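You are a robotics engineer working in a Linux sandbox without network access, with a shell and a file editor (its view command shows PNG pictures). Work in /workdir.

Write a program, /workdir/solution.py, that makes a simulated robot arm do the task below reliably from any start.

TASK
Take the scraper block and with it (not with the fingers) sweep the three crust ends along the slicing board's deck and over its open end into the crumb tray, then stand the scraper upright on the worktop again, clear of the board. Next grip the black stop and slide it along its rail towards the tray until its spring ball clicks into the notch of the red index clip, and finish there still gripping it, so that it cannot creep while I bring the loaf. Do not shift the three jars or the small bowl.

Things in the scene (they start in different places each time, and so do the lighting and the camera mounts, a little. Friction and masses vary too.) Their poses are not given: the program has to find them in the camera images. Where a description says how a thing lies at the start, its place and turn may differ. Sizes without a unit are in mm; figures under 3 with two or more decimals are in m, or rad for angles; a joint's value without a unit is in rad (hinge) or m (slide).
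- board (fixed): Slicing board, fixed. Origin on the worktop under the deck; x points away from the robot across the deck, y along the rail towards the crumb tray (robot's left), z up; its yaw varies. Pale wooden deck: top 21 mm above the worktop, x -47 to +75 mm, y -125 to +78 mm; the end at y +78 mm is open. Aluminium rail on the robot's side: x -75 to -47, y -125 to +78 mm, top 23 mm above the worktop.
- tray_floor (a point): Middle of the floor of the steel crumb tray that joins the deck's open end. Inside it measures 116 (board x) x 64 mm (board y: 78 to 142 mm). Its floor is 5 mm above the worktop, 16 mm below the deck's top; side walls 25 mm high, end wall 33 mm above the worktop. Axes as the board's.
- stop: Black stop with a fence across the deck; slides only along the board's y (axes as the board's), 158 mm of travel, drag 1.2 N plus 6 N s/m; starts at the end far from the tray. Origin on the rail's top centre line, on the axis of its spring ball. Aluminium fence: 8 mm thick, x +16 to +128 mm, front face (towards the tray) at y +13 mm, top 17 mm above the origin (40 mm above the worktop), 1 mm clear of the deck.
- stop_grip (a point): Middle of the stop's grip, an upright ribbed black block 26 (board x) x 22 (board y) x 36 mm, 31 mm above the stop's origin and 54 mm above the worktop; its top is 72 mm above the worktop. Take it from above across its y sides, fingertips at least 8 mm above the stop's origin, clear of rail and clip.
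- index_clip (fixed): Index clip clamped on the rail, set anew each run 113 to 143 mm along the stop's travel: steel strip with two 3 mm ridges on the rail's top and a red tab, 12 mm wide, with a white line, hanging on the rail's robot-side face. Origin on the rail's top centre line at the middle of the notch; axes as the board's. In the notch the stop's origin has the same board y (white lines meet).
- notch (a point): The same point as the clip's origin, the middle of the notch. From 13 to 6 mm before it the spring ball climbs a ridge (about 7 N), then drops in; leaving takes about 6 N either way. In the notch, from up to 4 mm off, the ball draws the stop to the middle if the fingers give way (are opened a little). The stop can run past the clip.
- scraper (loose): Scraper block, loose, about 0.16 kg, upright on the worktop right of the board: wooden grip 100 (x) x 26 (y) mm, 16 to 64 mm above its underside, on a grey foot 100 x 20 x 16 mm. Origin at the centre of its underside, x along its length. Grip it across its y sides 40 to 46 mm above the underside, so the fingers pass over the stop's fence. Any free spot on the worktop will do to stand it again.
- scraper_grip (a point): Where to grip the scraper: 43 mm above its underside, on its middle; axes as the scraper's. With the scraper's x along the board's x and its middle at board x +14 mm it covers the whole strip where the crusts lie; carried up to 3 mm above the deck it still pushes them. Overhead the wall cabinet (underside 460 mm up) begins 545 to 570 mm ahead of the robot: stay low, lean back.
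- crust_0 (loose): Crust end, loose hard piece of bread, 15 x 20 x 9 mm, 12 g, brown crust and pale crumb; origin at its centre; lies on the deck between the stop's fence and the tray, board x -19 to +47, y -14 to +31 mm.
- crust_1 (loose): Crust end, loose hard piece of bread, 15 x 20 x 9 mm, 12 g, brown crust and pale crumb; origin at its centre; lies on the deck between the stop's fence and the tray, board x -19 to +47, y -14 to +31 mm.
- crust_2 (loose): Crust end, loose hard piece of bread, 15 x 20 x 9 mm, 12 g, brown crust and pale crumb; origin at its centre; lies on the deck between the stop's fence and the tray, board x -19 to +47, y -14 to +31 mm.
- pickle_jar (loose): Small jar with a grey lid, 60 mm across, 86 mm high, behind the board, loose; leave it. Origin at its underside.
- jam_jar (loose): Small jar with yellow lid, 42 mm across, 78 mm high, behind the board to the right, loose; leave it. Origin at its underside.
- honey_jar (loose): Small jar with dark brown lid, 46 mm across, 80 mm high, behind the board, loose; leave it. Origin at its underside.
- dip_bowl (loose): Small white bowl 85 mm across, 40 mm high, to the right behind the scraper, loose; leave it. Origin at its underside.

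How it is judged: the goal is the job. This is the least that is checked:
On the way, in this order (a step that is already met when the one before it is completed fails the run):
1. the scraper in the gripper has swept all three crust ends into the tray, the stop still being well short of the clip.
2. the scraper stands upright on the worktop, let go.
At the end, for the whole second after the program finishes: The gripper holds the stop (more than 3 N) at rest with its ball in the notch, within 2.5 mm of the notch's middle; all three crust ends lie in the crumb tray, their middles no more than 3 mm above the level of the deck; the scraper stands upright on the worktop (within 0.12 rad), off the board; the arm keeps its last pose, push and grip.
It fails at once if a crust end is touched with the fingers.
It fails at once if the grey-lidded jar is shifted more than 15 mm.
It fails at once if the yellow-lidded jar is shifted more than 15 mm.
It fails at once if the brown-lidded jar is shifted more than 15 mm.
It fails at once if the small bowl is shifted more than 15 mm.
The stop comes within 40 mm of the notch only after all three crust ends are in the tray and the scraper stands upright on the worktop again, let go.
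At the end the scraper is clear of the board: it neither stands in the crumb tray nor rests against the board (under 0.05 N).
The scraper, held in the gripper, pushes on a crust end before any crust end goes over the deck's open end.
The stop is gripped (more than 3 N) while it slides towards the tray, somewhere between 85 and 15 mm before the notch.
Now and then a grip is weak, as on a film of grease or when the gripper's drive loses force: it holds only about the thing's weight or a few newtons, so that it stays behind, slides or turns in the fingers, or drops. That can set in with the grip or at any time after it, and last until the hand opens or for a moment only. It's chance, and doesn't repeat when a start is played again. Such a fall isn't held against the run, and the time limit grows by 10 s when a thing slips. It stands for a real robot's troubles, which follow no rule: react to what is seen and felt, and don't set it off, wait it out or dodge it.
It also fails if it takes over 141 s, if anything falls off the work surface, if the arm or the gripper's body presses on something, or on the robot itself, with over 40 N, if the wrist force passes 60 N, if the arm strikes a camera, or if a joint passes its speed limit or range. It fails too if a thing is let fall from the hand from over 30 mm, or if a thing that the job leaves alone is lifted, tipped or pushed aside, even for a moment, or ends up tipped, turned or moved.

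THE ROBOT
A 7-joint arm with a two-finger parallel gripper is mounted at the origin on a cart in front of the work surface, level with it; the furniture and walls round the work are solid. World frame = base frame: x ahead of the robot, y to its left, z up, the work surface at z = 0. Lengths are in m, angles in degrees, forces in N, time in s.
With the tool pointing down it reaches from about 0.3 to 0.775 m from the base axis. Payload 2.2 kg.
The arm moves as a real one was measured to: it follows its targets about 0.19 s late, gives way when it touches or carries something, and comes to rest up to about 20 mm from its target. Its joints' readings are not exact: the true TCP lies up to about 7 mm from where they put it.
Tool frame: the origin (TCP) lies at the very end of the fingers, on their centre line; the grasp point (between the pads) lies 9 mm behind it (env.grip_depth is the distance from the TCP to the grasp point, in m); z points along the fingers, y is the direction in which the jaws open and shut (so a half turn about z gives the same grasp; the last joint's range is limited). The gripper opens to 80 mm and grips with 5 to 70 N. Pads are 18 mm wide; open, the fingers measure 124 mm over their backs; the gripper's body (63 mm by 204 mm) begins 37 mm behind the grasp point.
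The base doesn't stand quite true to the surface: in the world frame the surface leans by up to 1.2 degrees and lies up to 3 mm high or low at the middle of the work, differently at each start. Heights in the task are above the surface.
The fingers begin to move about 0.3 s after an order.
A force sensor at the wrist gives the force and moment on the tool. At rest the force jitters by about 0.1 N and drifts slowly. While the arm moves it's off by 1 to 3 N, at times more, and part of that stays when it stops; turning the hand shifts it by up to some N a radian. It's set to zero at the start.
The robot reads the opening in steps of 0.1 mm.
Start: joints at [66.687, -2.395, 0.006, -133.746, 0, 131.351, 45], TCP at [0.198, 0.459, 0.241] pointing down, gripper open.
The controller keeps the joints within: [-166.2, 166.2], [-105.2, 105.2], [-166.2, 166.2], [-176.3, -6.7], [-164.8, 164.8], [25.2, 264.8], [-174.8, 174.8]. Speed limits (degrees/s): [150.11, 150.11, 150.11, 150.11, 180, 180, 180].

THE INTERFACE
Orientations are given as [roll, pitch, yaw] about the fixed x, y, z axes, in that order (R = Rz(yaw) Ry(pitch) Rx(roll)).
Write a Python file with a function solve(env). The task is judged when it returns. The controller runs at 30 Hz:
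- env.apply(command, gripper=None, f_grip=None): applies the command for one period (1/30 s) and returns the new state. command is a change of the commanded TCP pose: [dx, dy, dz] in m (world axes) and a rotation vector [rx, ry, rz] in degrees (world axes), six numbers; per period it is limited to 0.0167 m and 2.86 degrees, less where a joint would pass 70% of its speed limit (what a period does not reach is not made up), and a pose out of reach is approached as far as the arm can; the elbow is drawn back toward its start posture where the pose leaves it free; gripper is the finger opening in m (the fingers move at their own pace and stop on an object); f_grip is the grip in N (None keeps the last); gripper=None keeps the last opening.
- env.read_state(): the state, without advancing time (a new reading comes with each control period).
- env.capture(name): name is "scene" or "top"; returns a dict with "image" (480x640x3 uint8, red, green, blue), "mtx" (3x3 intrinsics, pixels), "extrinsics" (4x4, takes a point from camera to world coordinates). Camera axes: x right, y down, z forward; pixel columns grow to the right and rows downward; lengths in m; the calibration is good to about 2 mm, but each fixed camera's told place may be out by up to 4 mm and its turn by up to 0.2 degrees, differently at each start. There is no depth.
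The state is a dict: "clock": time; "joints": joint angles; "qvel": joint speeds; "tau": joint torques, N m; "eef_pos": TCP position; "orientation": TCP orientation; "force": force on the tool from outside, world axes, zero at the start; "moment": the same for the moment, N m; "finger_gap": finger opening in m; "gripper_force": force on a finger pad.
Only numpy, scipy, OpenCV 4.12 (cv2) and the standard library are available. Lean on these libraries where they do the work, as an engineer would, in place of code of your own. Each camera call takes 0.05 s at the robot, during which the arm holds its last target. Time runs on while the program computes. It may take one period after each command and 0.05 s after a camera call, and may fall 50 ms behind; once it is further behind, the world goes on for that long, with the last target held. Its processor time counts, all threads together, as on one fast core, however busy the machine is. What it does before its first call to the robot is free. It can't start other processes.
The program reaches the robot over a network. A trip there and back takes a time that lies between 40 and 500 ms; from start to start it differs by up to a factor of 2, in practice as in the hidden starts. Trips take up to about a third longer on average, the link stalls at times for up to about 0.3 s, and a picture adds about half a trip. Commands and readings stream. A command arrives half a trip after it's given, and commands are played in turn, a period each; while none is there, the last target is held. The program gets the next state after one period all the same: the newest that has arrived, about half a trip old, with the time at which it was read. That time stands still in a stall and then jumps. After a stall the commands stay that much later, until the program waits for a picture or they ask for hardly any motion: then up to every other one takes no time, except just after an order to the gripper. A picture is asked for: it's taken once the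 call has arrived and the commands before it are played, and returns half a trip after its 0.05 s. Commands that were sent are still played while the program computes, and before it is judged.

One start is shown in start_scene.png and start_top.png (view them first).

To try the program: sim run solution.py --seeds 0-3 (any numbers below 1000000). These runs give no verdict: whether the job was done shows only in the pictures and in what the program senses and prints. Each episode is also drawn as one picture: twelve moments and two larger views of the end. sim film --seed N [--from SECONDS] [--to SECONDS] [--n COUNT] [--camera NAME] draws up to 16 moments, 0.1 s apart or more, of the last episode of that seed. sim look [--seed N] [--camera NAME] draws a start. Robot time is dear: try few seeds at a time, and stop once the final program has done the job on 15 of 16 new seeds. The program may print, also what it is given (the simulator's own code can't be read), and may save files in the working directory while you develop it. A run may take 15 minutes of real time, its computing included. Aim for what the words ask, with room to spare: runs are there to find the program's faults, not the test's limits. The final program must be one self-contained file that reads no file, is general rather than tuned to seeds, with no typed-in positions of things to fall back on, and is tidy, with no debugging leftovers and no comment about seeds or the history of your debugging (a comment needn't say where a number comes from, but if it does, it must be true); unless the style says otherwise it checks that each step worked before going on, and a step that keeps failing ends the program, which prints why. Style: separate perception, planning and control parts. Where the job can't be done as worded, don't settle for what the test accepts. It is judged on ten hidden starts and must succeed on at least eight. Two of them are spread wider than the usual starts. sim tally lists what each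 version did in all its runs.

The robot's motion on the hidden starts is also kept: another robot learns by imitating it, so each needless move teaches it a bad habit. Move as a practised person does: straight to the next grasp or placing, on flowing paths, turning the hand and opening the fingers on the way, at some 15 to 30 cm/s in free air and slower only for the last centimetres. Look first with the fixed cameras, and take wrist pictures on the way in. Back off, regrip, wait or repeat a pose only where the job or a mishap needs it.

View /workdir/start_scene.png

View /workdir/start_top.png

```bash
cd /workdir; ls -la; sim --help; sim run --help; sim look --help; sim film --help; nproc; python3 -V; python3 -c "import numpy, scipy, cv2; print(numpy.__version__, scipy.__version__, cv2.__version__)"
```

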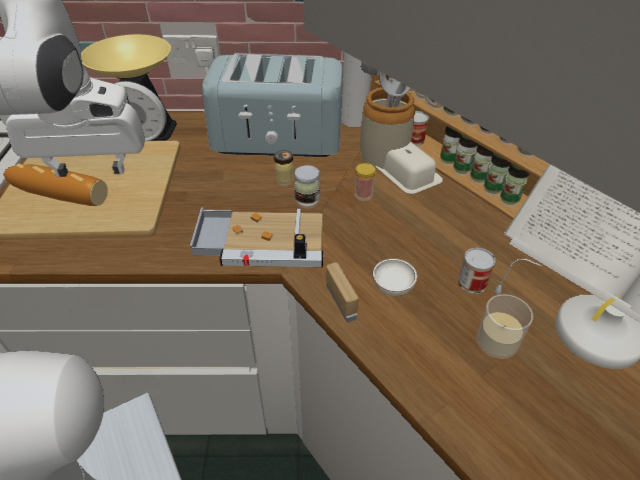

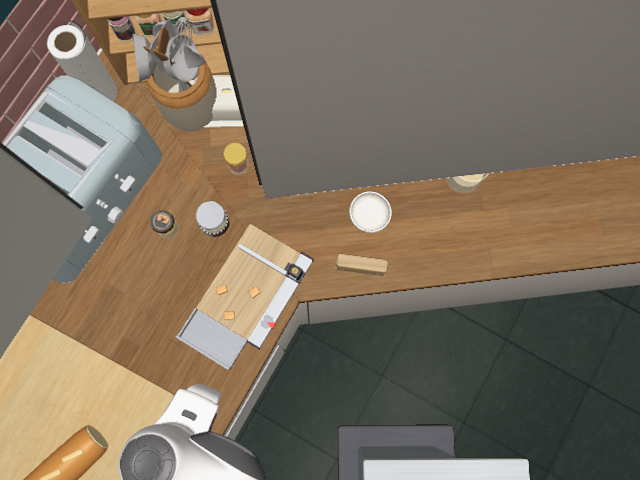

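```text
total 864
drwxr-xr-x  3 agent agent   4096 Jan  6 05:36 .
drwxr-xr-x 23 root  root    4096 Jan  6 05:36 ..
drwxr-xr-x  2 agent agent   4096 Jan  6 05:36 pics
-rw-r--r--  1 agent agent 408392 Jan  1  1970 start_scene.png
-rw-r--r--  1 agent agent 461093 Jan  1  1970 start_top.png
usage: sim [-h] {run,look,film,tally} ...

positional arguments:
  {run,look,film,tally}

options:
  -h, --help            show this help message and exit
usage: sim run [-h] [--seeds SEEDS] [--film] program

positional arguments:
  program

options:
  -h, --help     show this help message and exit
  --seeds SEEDS
  --film
usage: sim look [-h] [--seed SEED] [--camera CAMERA]

options:
  -h, --help       show this help message and exit
  --seed SEED
  --camera CAMERA
usage: sim film [-h] [--seed SEED] [--from START] [--to STOP] [--n N]
                [--camera CAMERA]

options:
  -h, --help       show this help message and exit
  --seed SEED
  --from START
  --to STOP
  --n N
  --camera CAMERA
4
Python 3.13.15
2.3.5 1.16.1 4.12.0
```

```bash
cd /workdir; sim look --seed 1; sim look --seed 2 --camera top; ls -la pics; sim tally
```

```text
picture: /workdir/pics/look_1.png
picture: /workdir/pics/look_2.png
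total 872
drwxr-xr-x 2 agent agent   4096 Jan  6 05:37 .
drwxr-xr-x 3 agent agent   4096 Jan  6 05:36 ..
-rw-r--r-- 1 agent agent 410756 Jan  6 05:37 look_1.png
-rw-r--r-- 1 agent agent 469702 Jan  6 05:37 look_2.png
no runs yet
```

```bash
cd /workdir; mkdir -p dev data; cat > dev/grab.py <<'E'
import numpy as np, os, time
def solve(env):
    s=env.read_state(); print(s, env.grip_depth)
    out={}
    for n in ("scene","top"):
        c=env.capture(n)
        out[n+"_image"]=c["image"]; out[n+"_mtx"]=c["mtx"]; out[n+"_ext"]=c["extrinsics"]
        print(n, np.round(c["mtx"],2).tolist(), np.round(c["extrinsics"],4).tolist(), env.read_state()["clock"], list(c))
    print([a for a in dir(env) if not a.startswith('_')])
    k=0
    while os.path.exists(f"/workdir/data/g{k}.npz"): k+=1
    np.savez(f"/workdir/data/g{k}.npz",**out); print("saved",k)
E
sim run dev/grab.py --seeds 0-5; ls data pics
```

View /workdir/pics/look_1.png

View /workdir/pics/look_2.png

```text
seed 0: ran (2.83 s)
  peaks (forces smoothed over 0.04 s; joint_speed as a share of its limit): {'wrist_N': 0.04, 'joint_speed': 0.0}
  printed:
    {'clock': 0.0, 'joints': array([ 6.66853182e+01, -2.21209340e+00,  8.13808296e-03, -1.33710045e+02,
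           -1.32088213e-04,  1.31350152e+02,  4.50024660e+01]), 'qvel': array([-0.1390847 , -0.05969752, -0.12594245, -0.04922926,  0.04347358,
            0.21592824,  0.01572926]), 'tau': array([ -0.12839611, -27.41485282,  -0.1636067 ,  20.80085038,
             0.4648893 ,   2.33212965,  -0.05243028]), 'eef_pos': array([0.19780522, 0.45915218, 0.23987762]), 'orientation': array([1.79999580e+02, 1.47799829e-01, 6.66910044e+01]), 'force': array([0., 0., 0.]), 'moment': array([-0.00303771, -0.0019649 , -0.00456919]), 'gripper_force': 0.0, 'finger_gap': 0.08045999999999999} 0.0088
    scene [[504.57, 0.0, 321.78], [0.0, 504.57, 243.41], [0.0, 0.0, 1.0]] [[0.8525, -0.3804, 0.3584, 0.1952], [-0.5218, -0.5811, 0.6246, -0.3755], [-0.0294, -0.7195, -0.6939, 0.735], [0.0, 0.0, 0.0, 1.0]] 0.5083 ['image', 'mtx', 'extrinsics']
    top [[676.05, 0.0, 316.24], [0.0, 676.05, 241.73], [0.0, 0.0, 1.0]] [[0.004, -0.9811, 0.1935, 0.3136], [-1.0, -0.0023, 0.0091, 0.2448], [-0.0085, -0.1935, -0.9811, 1.3554], [0.0, 0.0, 0.0, 1.0]] 1.275 ['image', 'mtx', 'extrinsics']
    ['Unreachable', 'apply', 'capture', 'grip_depth', 'read_state']
    saved 3
seed 1: ran (2.8 s)
  peaks (forces smoothed over 0.04 s; joint_speed as a share of its limit): {'wrist_N': 0.05, 'joint_speed': 0.0}
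  printed:
    {'clock': 0.0, 'joints': array([ 6.66874968e+01, -2.20920632e+00,  6.25469344e-03, -1.33711306e+02,
            3.03984433e-04,  1.31354183e+02,  4.49994659e+01]), 'qvel': array([-0.12067396,  0.00572287,  0.13878386,  0.1092508 ,  0.06772443,
            0.10566651,  0.05960441]), 'tau': array([ -0.42175176, -27.01972174,  -0.45947227,  20.99588606,
             0.47940885,   2.36540499,  -0.05267814]), 'eef_pos': array([0.19780265, 0.45915511, 0.23984912]), 'orientation': array([1.79999988e+02, 1.47916354e-01, 6.66940132e+01]), 'force': array([0., 0., 0.]), 'moment': array([ 0.00450893, -0.01031621,  0.00305216]), 'gripper_force': 0.0, 'finger_gap': 0.08045999999999999} 0.0088
    scene [[504.57, 0.0, 321.78], [0.0, 504.57, 243.41], [0.0, 0.0, 1.0]] [[0.8517, -0.3779, 0.363, 0.2226], [-0.5237, -0.593, 0.6116, -0.3486], [-0.0158, -0.711, -0.703, 0.7498], [0.0, 0.0, 0.0, 1.0]] 0.4917 ['image', 'mtx', 'extrinsics']
    top [[676.05, 0.0, 316.24], [0.0, 676.05, 241.73], [0.0, 0.0, 1.0]] [[-0.019, -0.988, 0.1532, 0.3378], [-0.9998, 0.0178, -0.0091, 0.2499], [0.0063, -0.1533, -0.9882, 1.3533], [0.0, 0.0, 0.0, 1.0]] 1.2917 ['image', 'mtx', 'extrinsics']
    ['Unreachable', 'apply', 'capture', 'grip_depth', 'read_state']
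    saved 1
seed 2: ran (2.65 s)
  peaks (forces smoothed over 0.04 s; joint_speed as a share of its limit): {'wrist_N': 0.04, 'joint_speed': 0.0}
  printed:
    {'clock': 0.0, 'joints': array([ 6.66888712e+01, -2.21096608e+00,  6.98146660e-03, -1.33710221e+02,
           -1.34302837e-03,  1.31355285e+02,  4.50004756e+01]), 'qvel': array([ 0.08385209,  0.03156911,  0.06776761, -0.12982963,  0.06536435,
            0.03899664,  0.01774388]), 'tau': array([ -0.05719643, -27.50306063,  -0.09513682,  20.75588393,
             0.46329541,   2.32501195,  -0.05642594]), 'eef_pos': array([0.19779456, 0.4591748 , 0.23987429]), 'orientation': array([1.79998723e+02, 1.43970076e-01, 6.66961923e+01]), 'force': array([0., 0., 0.]), 'moment': array([ 0.00113556,  0.00592428, -0.00322658]), 'gripper_force': 0.0, 'finger_gap': 0.08045999999999999} 0.0088
    scene [[504.57, 0.0, 321.78], [0.0, 504.57, 243.41], [0.0, 0.0, 1.0]] [[0.858, -0.3574, 0.369, 0.1883], [-0.5137, -0.5962, 0.617, -0.3795], [-0.0005, -0.7189, -0.6951, 0.7392], [0.0, 0.0, 0.0, 1.0]] 0.4583 ['image', 'mtx', 'extrinsics']
    top [[676.05, 0.0, 316.24], [0.0, 676.05, 241.73], [0.0, 0.0, 1.0]] [[-0.0286, -0.9811, 0.1915, 0.2951], [-0.9994, 0.0322, 0.0158, 0.2228], [-0.0217, -0.1909, -0.9814, 1.3746], [0.0, 0.0, 0.0, 1.0]] 1.125 ['image', 'mtx', 'extrinsics']
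    ['Unreachable', 'apply', 'capture', 'grip_depth', 'read_state']
    saved 0
seed 3: ran (2.73 s)
  peaks (forces smoothed over 0.04 s; joint_speed as a share of its limit): {'wrist_N': 0.02, 'joint_speed': 0.0}
  printed:
    {'clock': 0.0, 'joints': array([ 6.66874028e+01, -2.21112162e+00,  5.47199596e-03, -1.33710397e+02,
            2.26769225e-03,  1.31353312e+02,  4.50009461e+01]), 'qvel': array([ 0.01409001,  0.06140814, -0.02296774, -0.06378501,  0.00144232,
           -0.10139675, -0.00026311]), 'tau': array([  0.43753616, -27.47705772,   0.4092426 ,  20.76189583,
             0.45699007,   2.32809261,  -0.05187294]), 'eef_pos': array([0.19780878, 0.45915935, 0.23987132]), 'orientation': array([-1.79998515e+02,  1.45962950e-01,  6.66903596e+01]), 'force': array([0., 0., 0.]), 'moment': array([-0.00300089, -0.00417177, -0.00637937]), 'gripper_force': 0.0, 'finger_gap': 0.08045999999999999} 0.0088
    scene [[504.57, 0.0, 321.78], [0.0, 504.57, 243.41], [0.0, 0.0, 1.0]] [[0.8751, -0.3094, 0.372, 0.185], [-0.4827, -0.612, 0.6265, -0.3622], [0.0338, -0.7278, -0.6849, 0.7406], [0.0, 0.0, 0.0, 1.0]] 0.5167 ['image', 'mtx', 'extrinsics']
    top [[676.05, 0.0, 316.24], [0.0, 676.05, 241.73], [0.0, 0.0, 1.0]] [[-0.0122, -0.9805, 0.1961, 0.2882], [-0.9999, 0.0143, 0.0094, 0.2334], [-0.0121, -0.1959, -0.9805, 1.3641], [0.0, 0.0, 0.0, 1.0]] 1.225 ['image', 'mtx', 'extrinsics']
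    ['Unreachable', 'apply', 'capture', 'grip_depth', 'read_state']
    saved 2
seed 4: ran (2.39 s)
  peaks (forces smoothed over 0.04 s; joint_speed as a share of its limit): {'wrist_N': 0.06, 'joint_speed': 0.0}
  printed:
    {'clock': 0.0, 'joints': array([ 6.66871917e+01, -2.20911196e+00,  6.55891365e-03, -1.33708904e+02,
            5.95098693e-04,  1.31353284e+02,  4.49976702e+01]), 'qvel': array([-0.04268251, -0.07774606, -0.06164943,  0.00578698,  0.05292675,
           -0.04083842,  0.00266962]), 'tau': array([ -0.27343811, -27.02093021,  -0.31384717,  20.99713207,
             0.47338853,   2.36970932,  -0.0579401 ]), 'eef_pos': array([0.19780759, 0.45916787, 0.23986494]), 'orientation': array([-1.79999801e+02,  1.46508241e-01,  6.66956155e+01]), 'force': array([0., 0., 0.]), 'moment': array([ 0.01184915, -0.00851055,  0.01272463]), 'gripper_force': 0.0, 'finger_gap': 0.08045999999999999} 0.0088
    scene [[504.57, 0.0, 321.78], [0.0, 504.57, 243.41], [0.0, 0.0, 1.0]] [[0.8529, -0.3825, 0.3552, 0.215], [-0.522, -0.6183, 0.5876, -0.3431], [-0.0052, -0.6866, -0.727, 0.7724], [0.0, 0.0, 0.0, 1.0]] 0.3333 ['image', 'mtx', 'extrinsics']
    top [[676.05, 0.0, 316.24], [0.0, 676.05, 241.73], [0.0, 0.0, 1.0]] [[-0.0306, -0.9822, 0.1851, 0.3327], [-0.9995, 0.0289, -0.0116, 0.2527], [0.006, -0.1854, -0.9826, 1.3527], [0.0, 0.0, 0.0, 1.0]] 0.9417 ['image', 'mtx', 'extrinsics']
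    ['Unreachable', 'apply', 'capture', 'grip_depth', 'read_state']
    saved 5
seed 5: ran (2.41 s)
  peaks (forces smoothed over 0.04 s; joint_speed as a share of its limit): {'wrist_N': 0.04, 'joint_speed': 0.0}
  printed:
    {'clock': 0.0, 'joints': array([ 6.66875157e+01, -2.21270001e+00,  6.16746455e-03, -1.33712708e+02,
            9.15225359e-04,  1.31351233e+02,  4.49972159e+01]), 'qvel': array([-0.07081334, -0.11703678,  0.0351077 , -0.00069395,  0.06811772,
           -0.14633536, -0.09318062]), 'tau': array([ -0.18444606, -27.53882817,  -0.22450307,  20.73310641,
             0.46190898,   2.32146569,  -0.05068397]), 'eef_pos': array([0.19779594, 0.4591409 , 0.23986459]), 'orientation': array([-1.79999546e+02,  1.48774913e-01,  6.66957911e+01]), 'force': array([0., 0., 0.]), 'moment': array([-0.00100139,  0.0026804 ,  0.00429671]), 'gripper_force': 0.0, 'finger_gap': 0.08045999999999999} 0.0088
    scene [[504.57, 0.0, 321.78], [0.0, 504.57, 243.41], [0.0, 0.0, 1.0]] [[0.8391, -0.3793, 0.3899, 0.1992], [-0.5436, -0.5576, 0.6274, -0.3531], [-0.0205, -0.7384, -0.6741, 0.7315], [0.0, 0.0, 0.0, 1.0]] 0.475 ['image', 'mtx', 'extrinsics']
    top [[676.05, 0.0, 316.24], [0.0, 676.05, 241.73], [0.0, 0.0, 1.0]] [[-0.0369, -0.9788, 0.2015, 0.2902], [-0.9991, 0.0403, 0.0127, 0.2242], [-0.0205, -0.2009, -0.9794, 1.377], [0.0, 0.0, 0.0, 1.0]] 0.9667 ['image', 'mtx', 'extrinsics']
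    ['Unreachable', 'apply', 'capture', 'grip_depth', 'read_state']
    saved 4
6 run
data:
g0.npz
g1.npz
g2.npz
g3.npz
g4.npz
g5.npz

pics:
look_1.png
look_2.png
```

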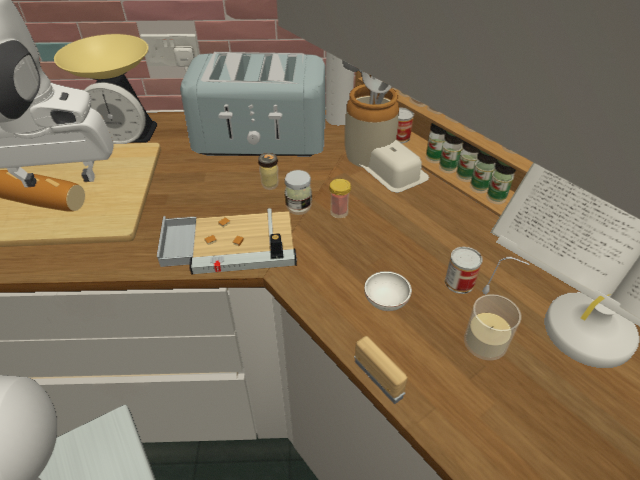

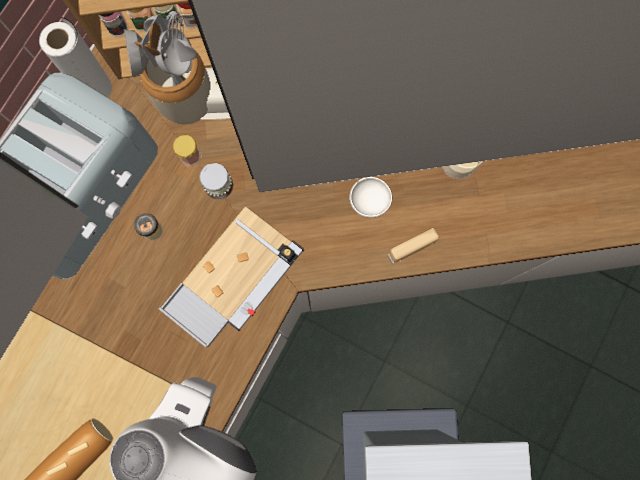

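```bash
cd /workdir; cat > dev/zoom.py <<'E'
import numpy as np, cv2
rows=[]
for cam,(x0,y0,x1,y1) in (("top",(150,170,470,380)),("scene",(140,190,460,400))):
    t=[]
    for k in range(6):
        d=np.load(f"data/g{k}.npz"); im=d[cam+"_image"][y0:y1,x0:x1,::-1]
        t.append(cv2.resize(im,None,fx=2.5,fy=2.5,interpolation=cv2.INTER_CUBIC))
    cv2.imwrite(f"pics/z_{cam}.png",np.vstack([np.hstack(t[i:i+2]) for i in (0,2,4)]))
d=np.load("data/g3.npz")
a=cv2.resize(d["top_image"][210:380,165:400,::-1],None,fx=6,fy=6,interpolation=cv2.INTER_NEAREST)
b=cv2.resize(d["scene_image"][190:330,165:400,::-1],None,fx=6,fy=6,interpolation=cv2.INTER_NEAREST)
cv2.imwrite("pics/z1.png",np.vstack([a,b]))
E
python3 dev/zoom.py
```

View /workdir/pics/z_top.png

View /workdir/pics/z_scene.png

View /workdir/pics/z1.png

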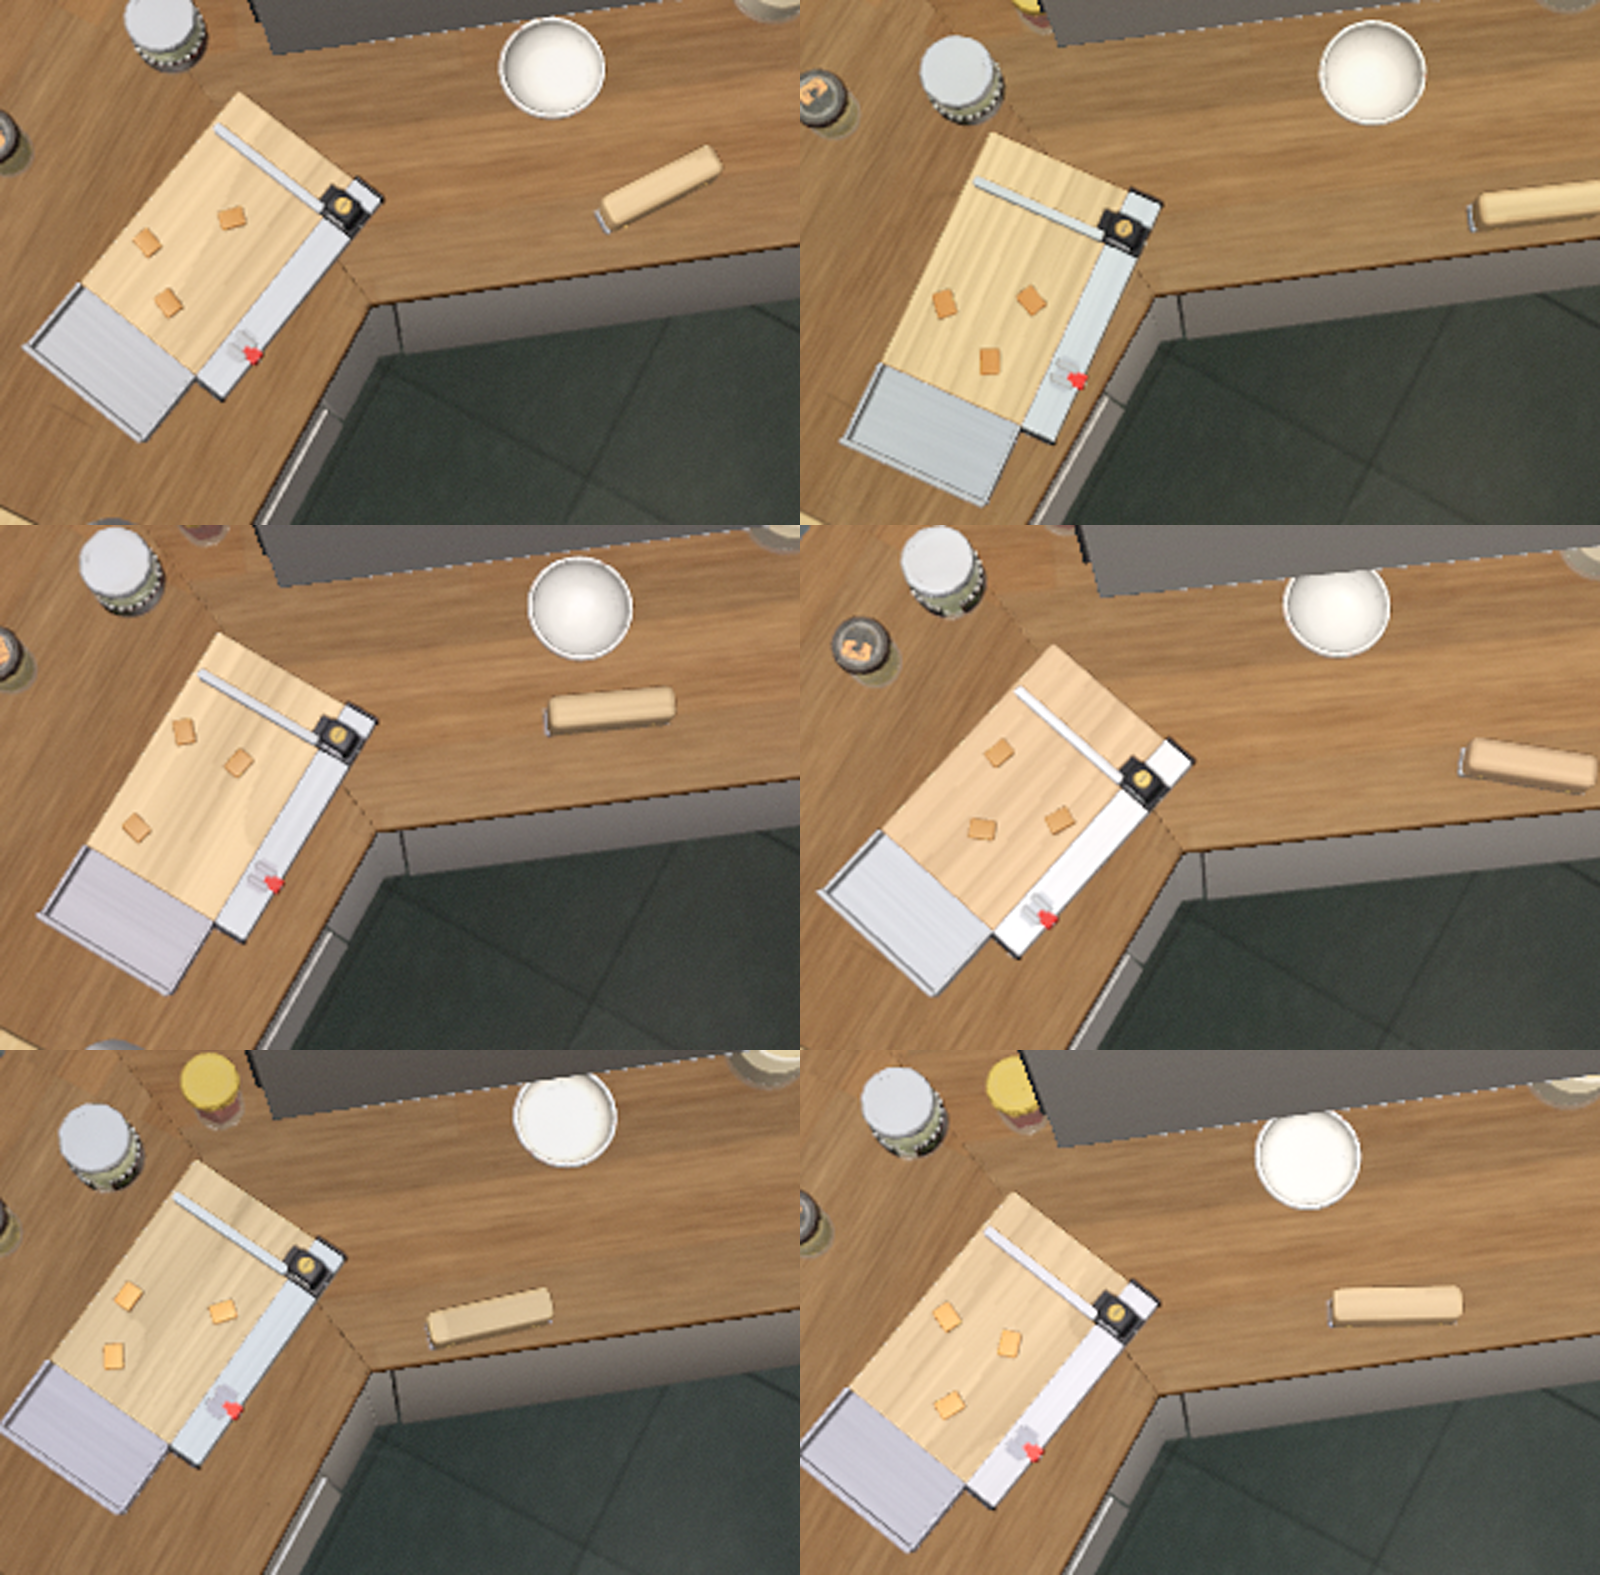

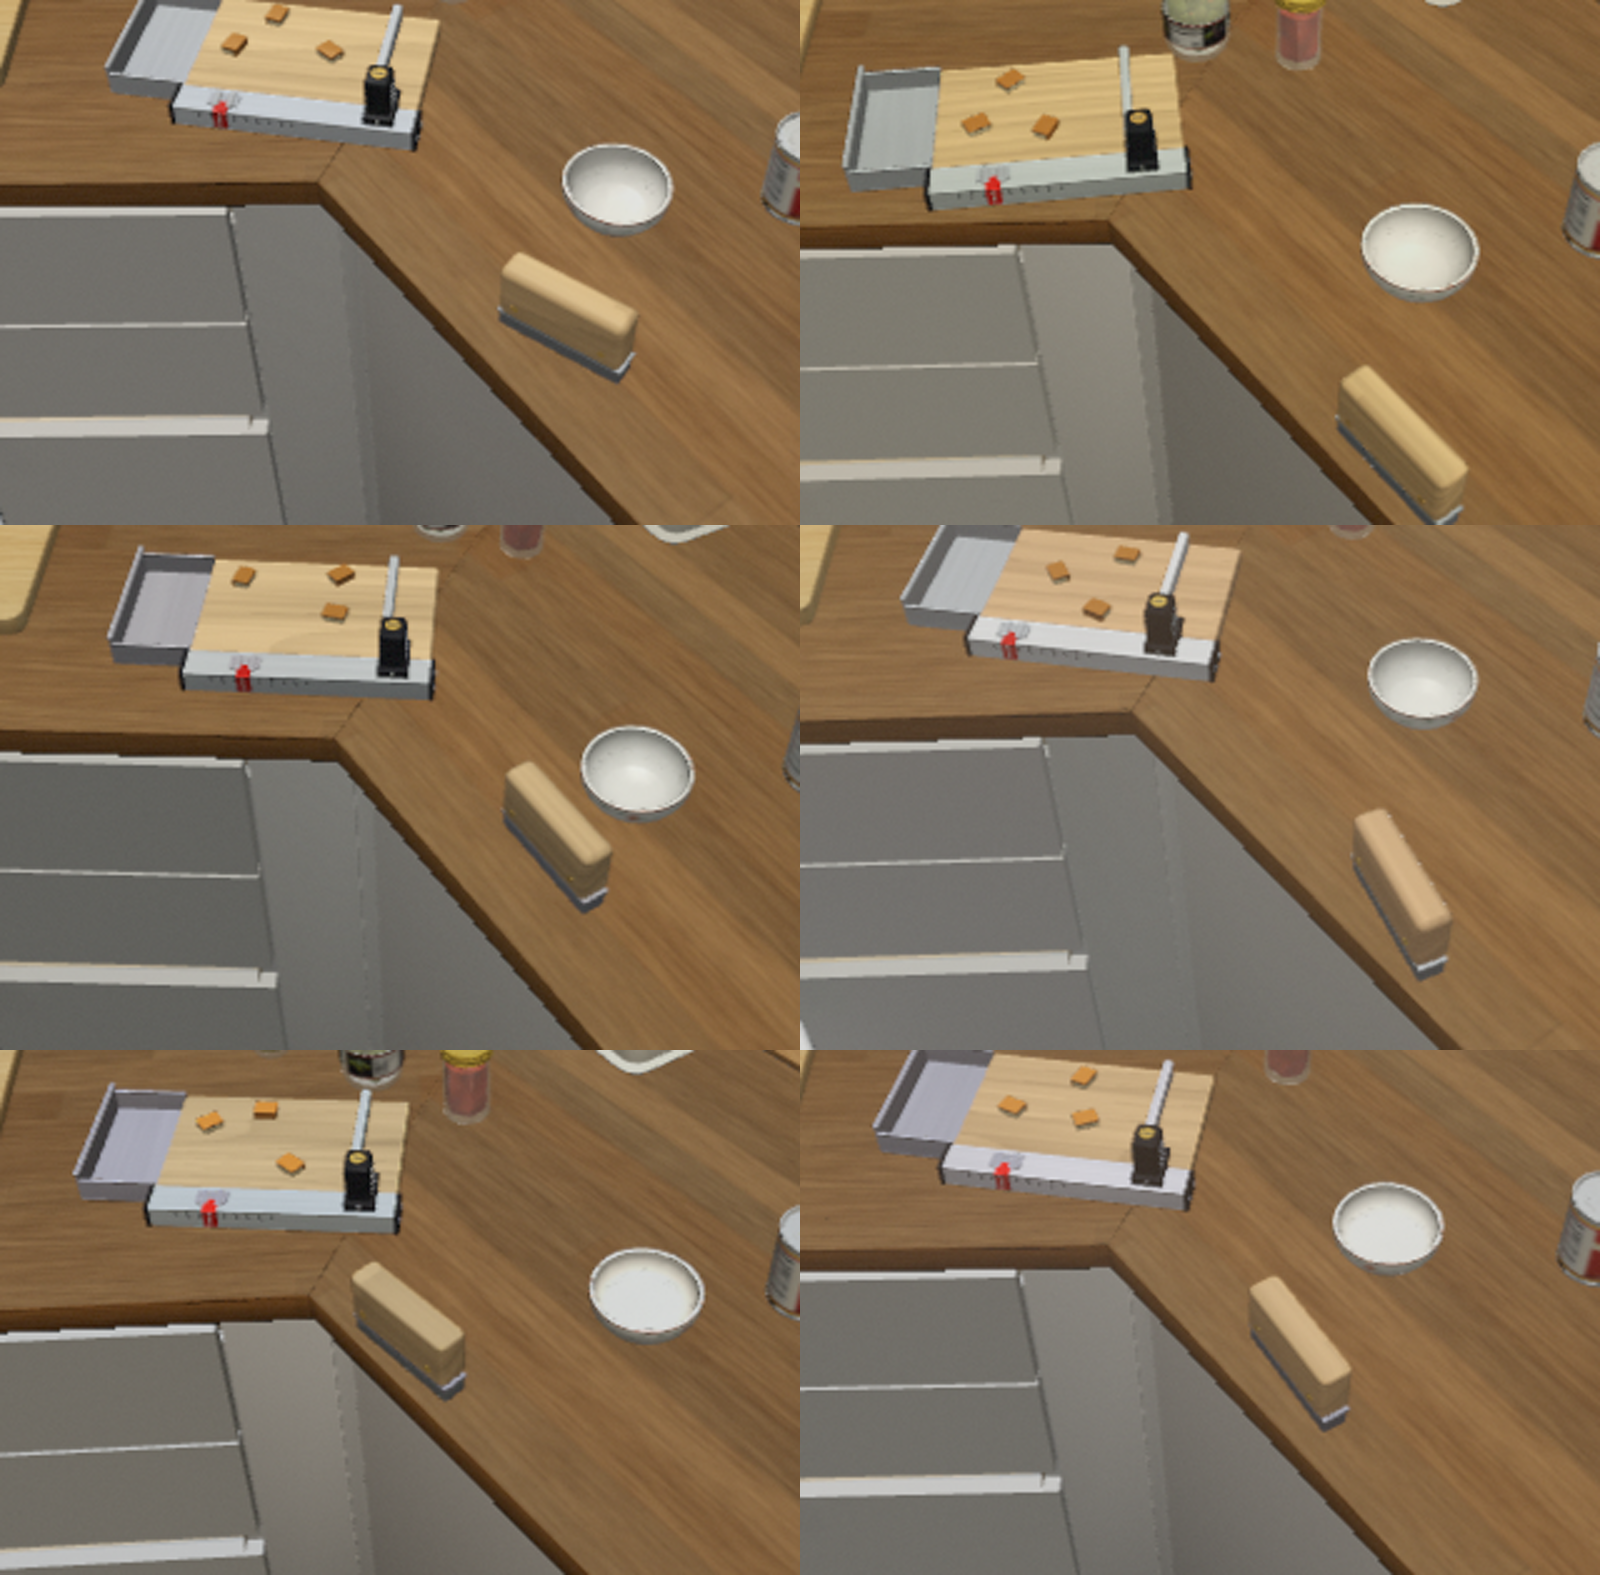

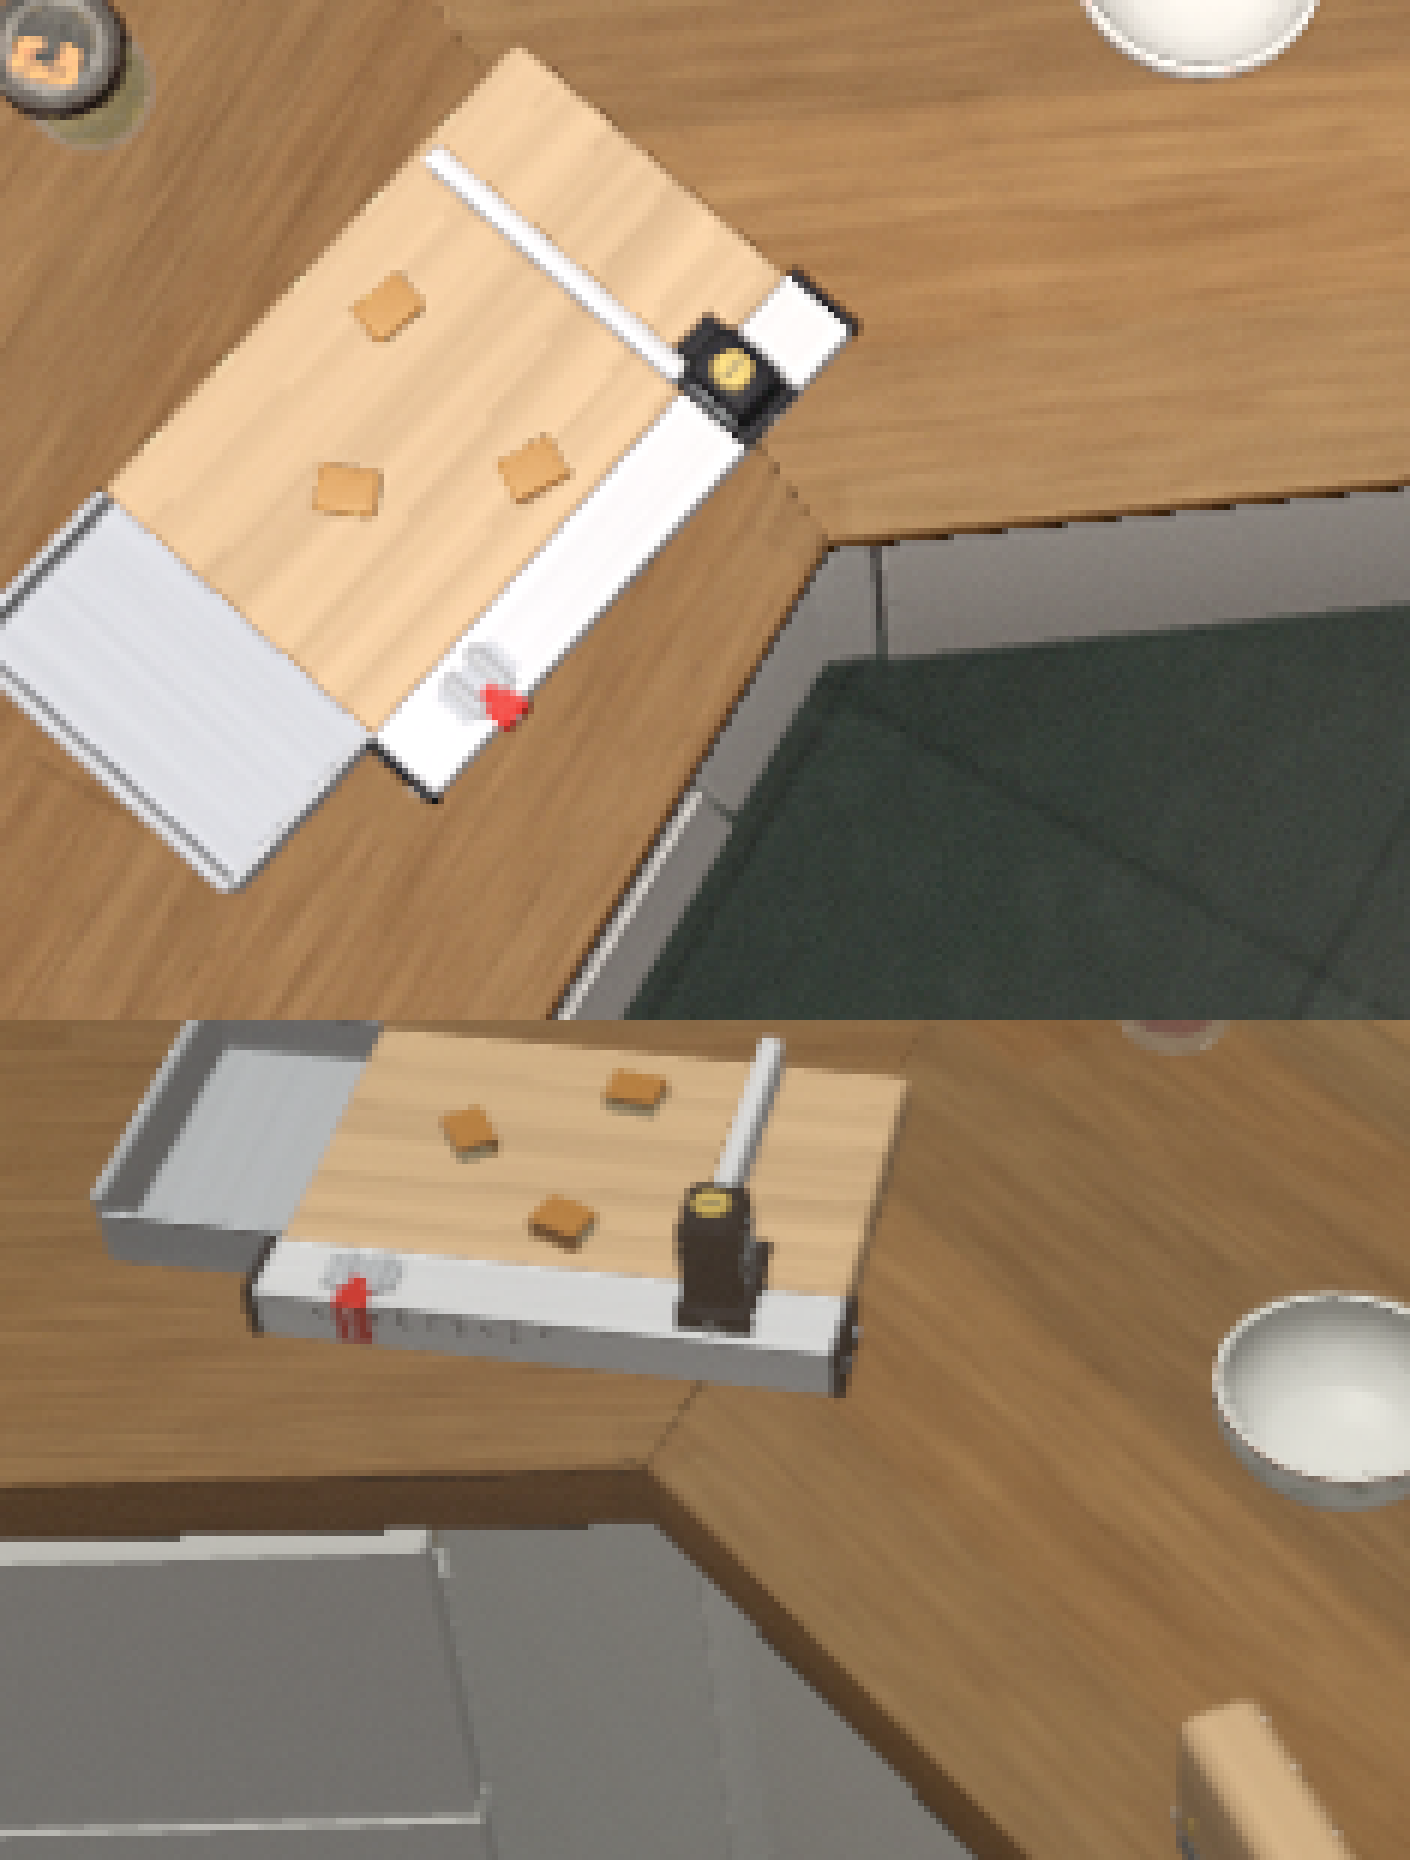

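```bash
cd /workdir; cat > dev/ortho.py <<'E'
import numpy as np, cv2
def ortho(d,cam,z,x0=0.85,y0=0.5,n=(750,520),s=0.001):
    K=d[cam+"_mtx"];T=np.linalg.inv(d[cam+"_ext"]);P=K@T[:3]
    A=np.array([[0,-s,x0],[-s,0,y0],[0,0,z],[0,0,1.]])
    return cv2.warpPerspective(d[cam+"_image"],P@A,n,flags=cv2.INTER_LINEAR|cv2.WARP_INVERSE_MAP)
t=[]
for k in (2,4,1):
    d=np.load(f"data/g{k}.npz")
    r=[]
    for c in("top","scene"):
        o=ortho(d,c,0.021)[:,:,::-1].copy()
        for i in range(0,750,100): cv2.line(o,(i,0),(i,520),(0,255,0),1); cv2.putText(o,f"{0.5-i/1000:.1f}",(i+2,12),0,0.4,(0,255,255))
        for i in range(50,520,100): cv2.line(o,(0,i),(750,i),(0,255,0),1); cv2.putText(o,f"{0.85-i/1000:.1f}",(2,i-2),0,0.4,(0,255,255))
        r.append(o)
    t.append(np.hstack(r))
cv2.imwrite("pics/o.png",np.vstack(t))
E
python3 dev/ortho.py
for s in 10 11 12 13 14 15 16 17 18 19 20 21; do sim look --seed $s --camera top >/dev/null; done
python3 -c "
import cv2,numpy as np
t=[cv2.imread(f'pics/look_{s}.png')[100:400,100:600] for s in range(10,22)]
cv2.imwrite('pics/m.png',np.vstack([np.hstack(t[i:i+3]) for i in range(0,12,3)]))"; sim tally
```

View /workdir/pics/o.png

View /workdir/pics/m.png

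```text
version 1, dev/grab.py: 6 runs, on seeds 0-5; peak wrist force 0 N, highest fall 0 mm, largest shift of a thing to be left alone 0 mm
The program as it stands hasn't run.
[ WARN:0@0.046] global loadsave.cpp:275 findDecoder imread_('pics/look_15.png'): can't open/read file: check file path/integrity
Traceback (most recent call last):
  File "<string>", line 3, in <module>
    t=[cv2.imread(f'pics/look_{s}.png')[100:400,100:600] for s in range(10,22)]
       ~~~~~~~~~~~~~~~~~~~~~~~~~~~~~~~~^^^^^^^^^^^^^^^^^
TypeError: 'NoneType' object is not subscriptable
```

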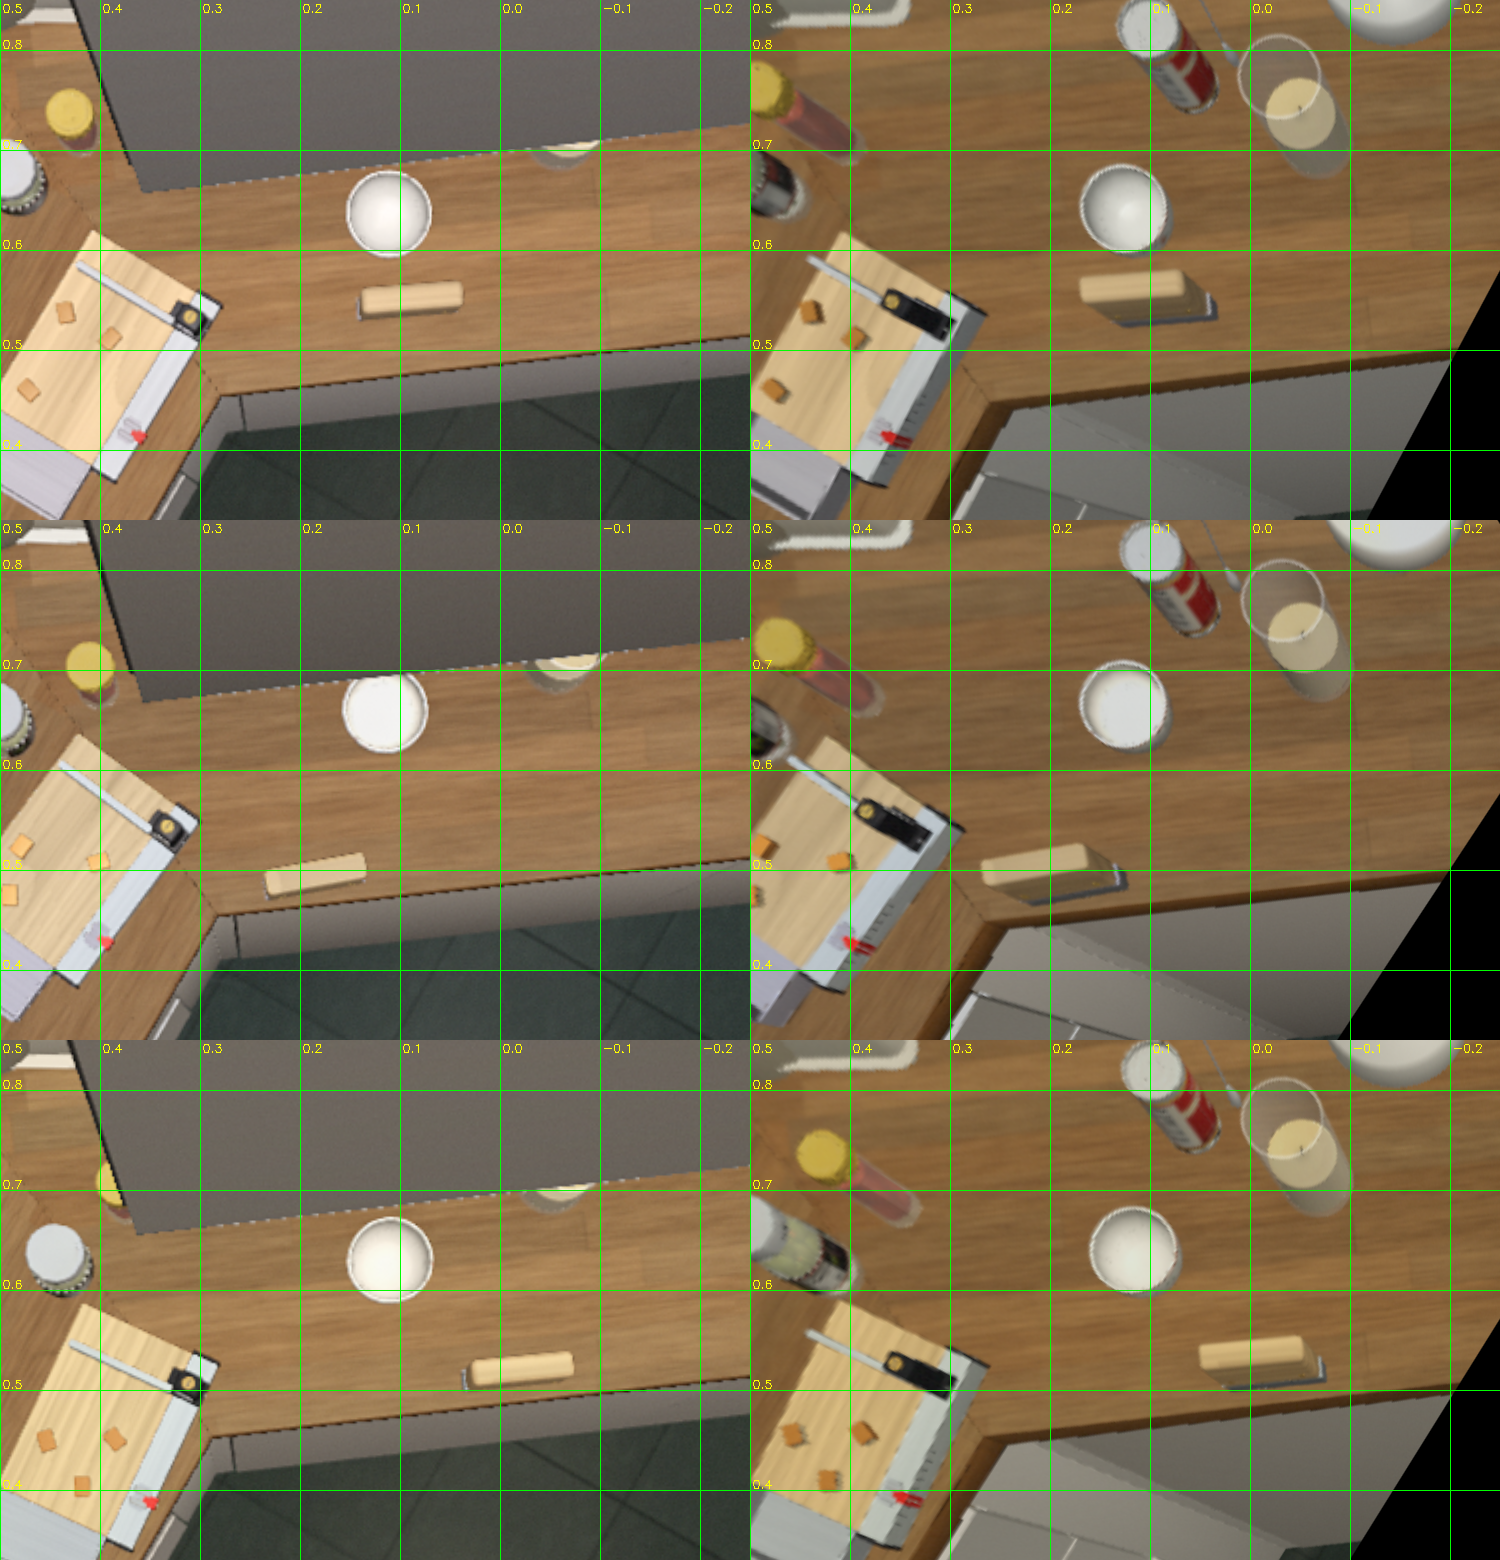

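```text
The path /workdir/pics/m.png does not exist. Please provide a valid path.
```

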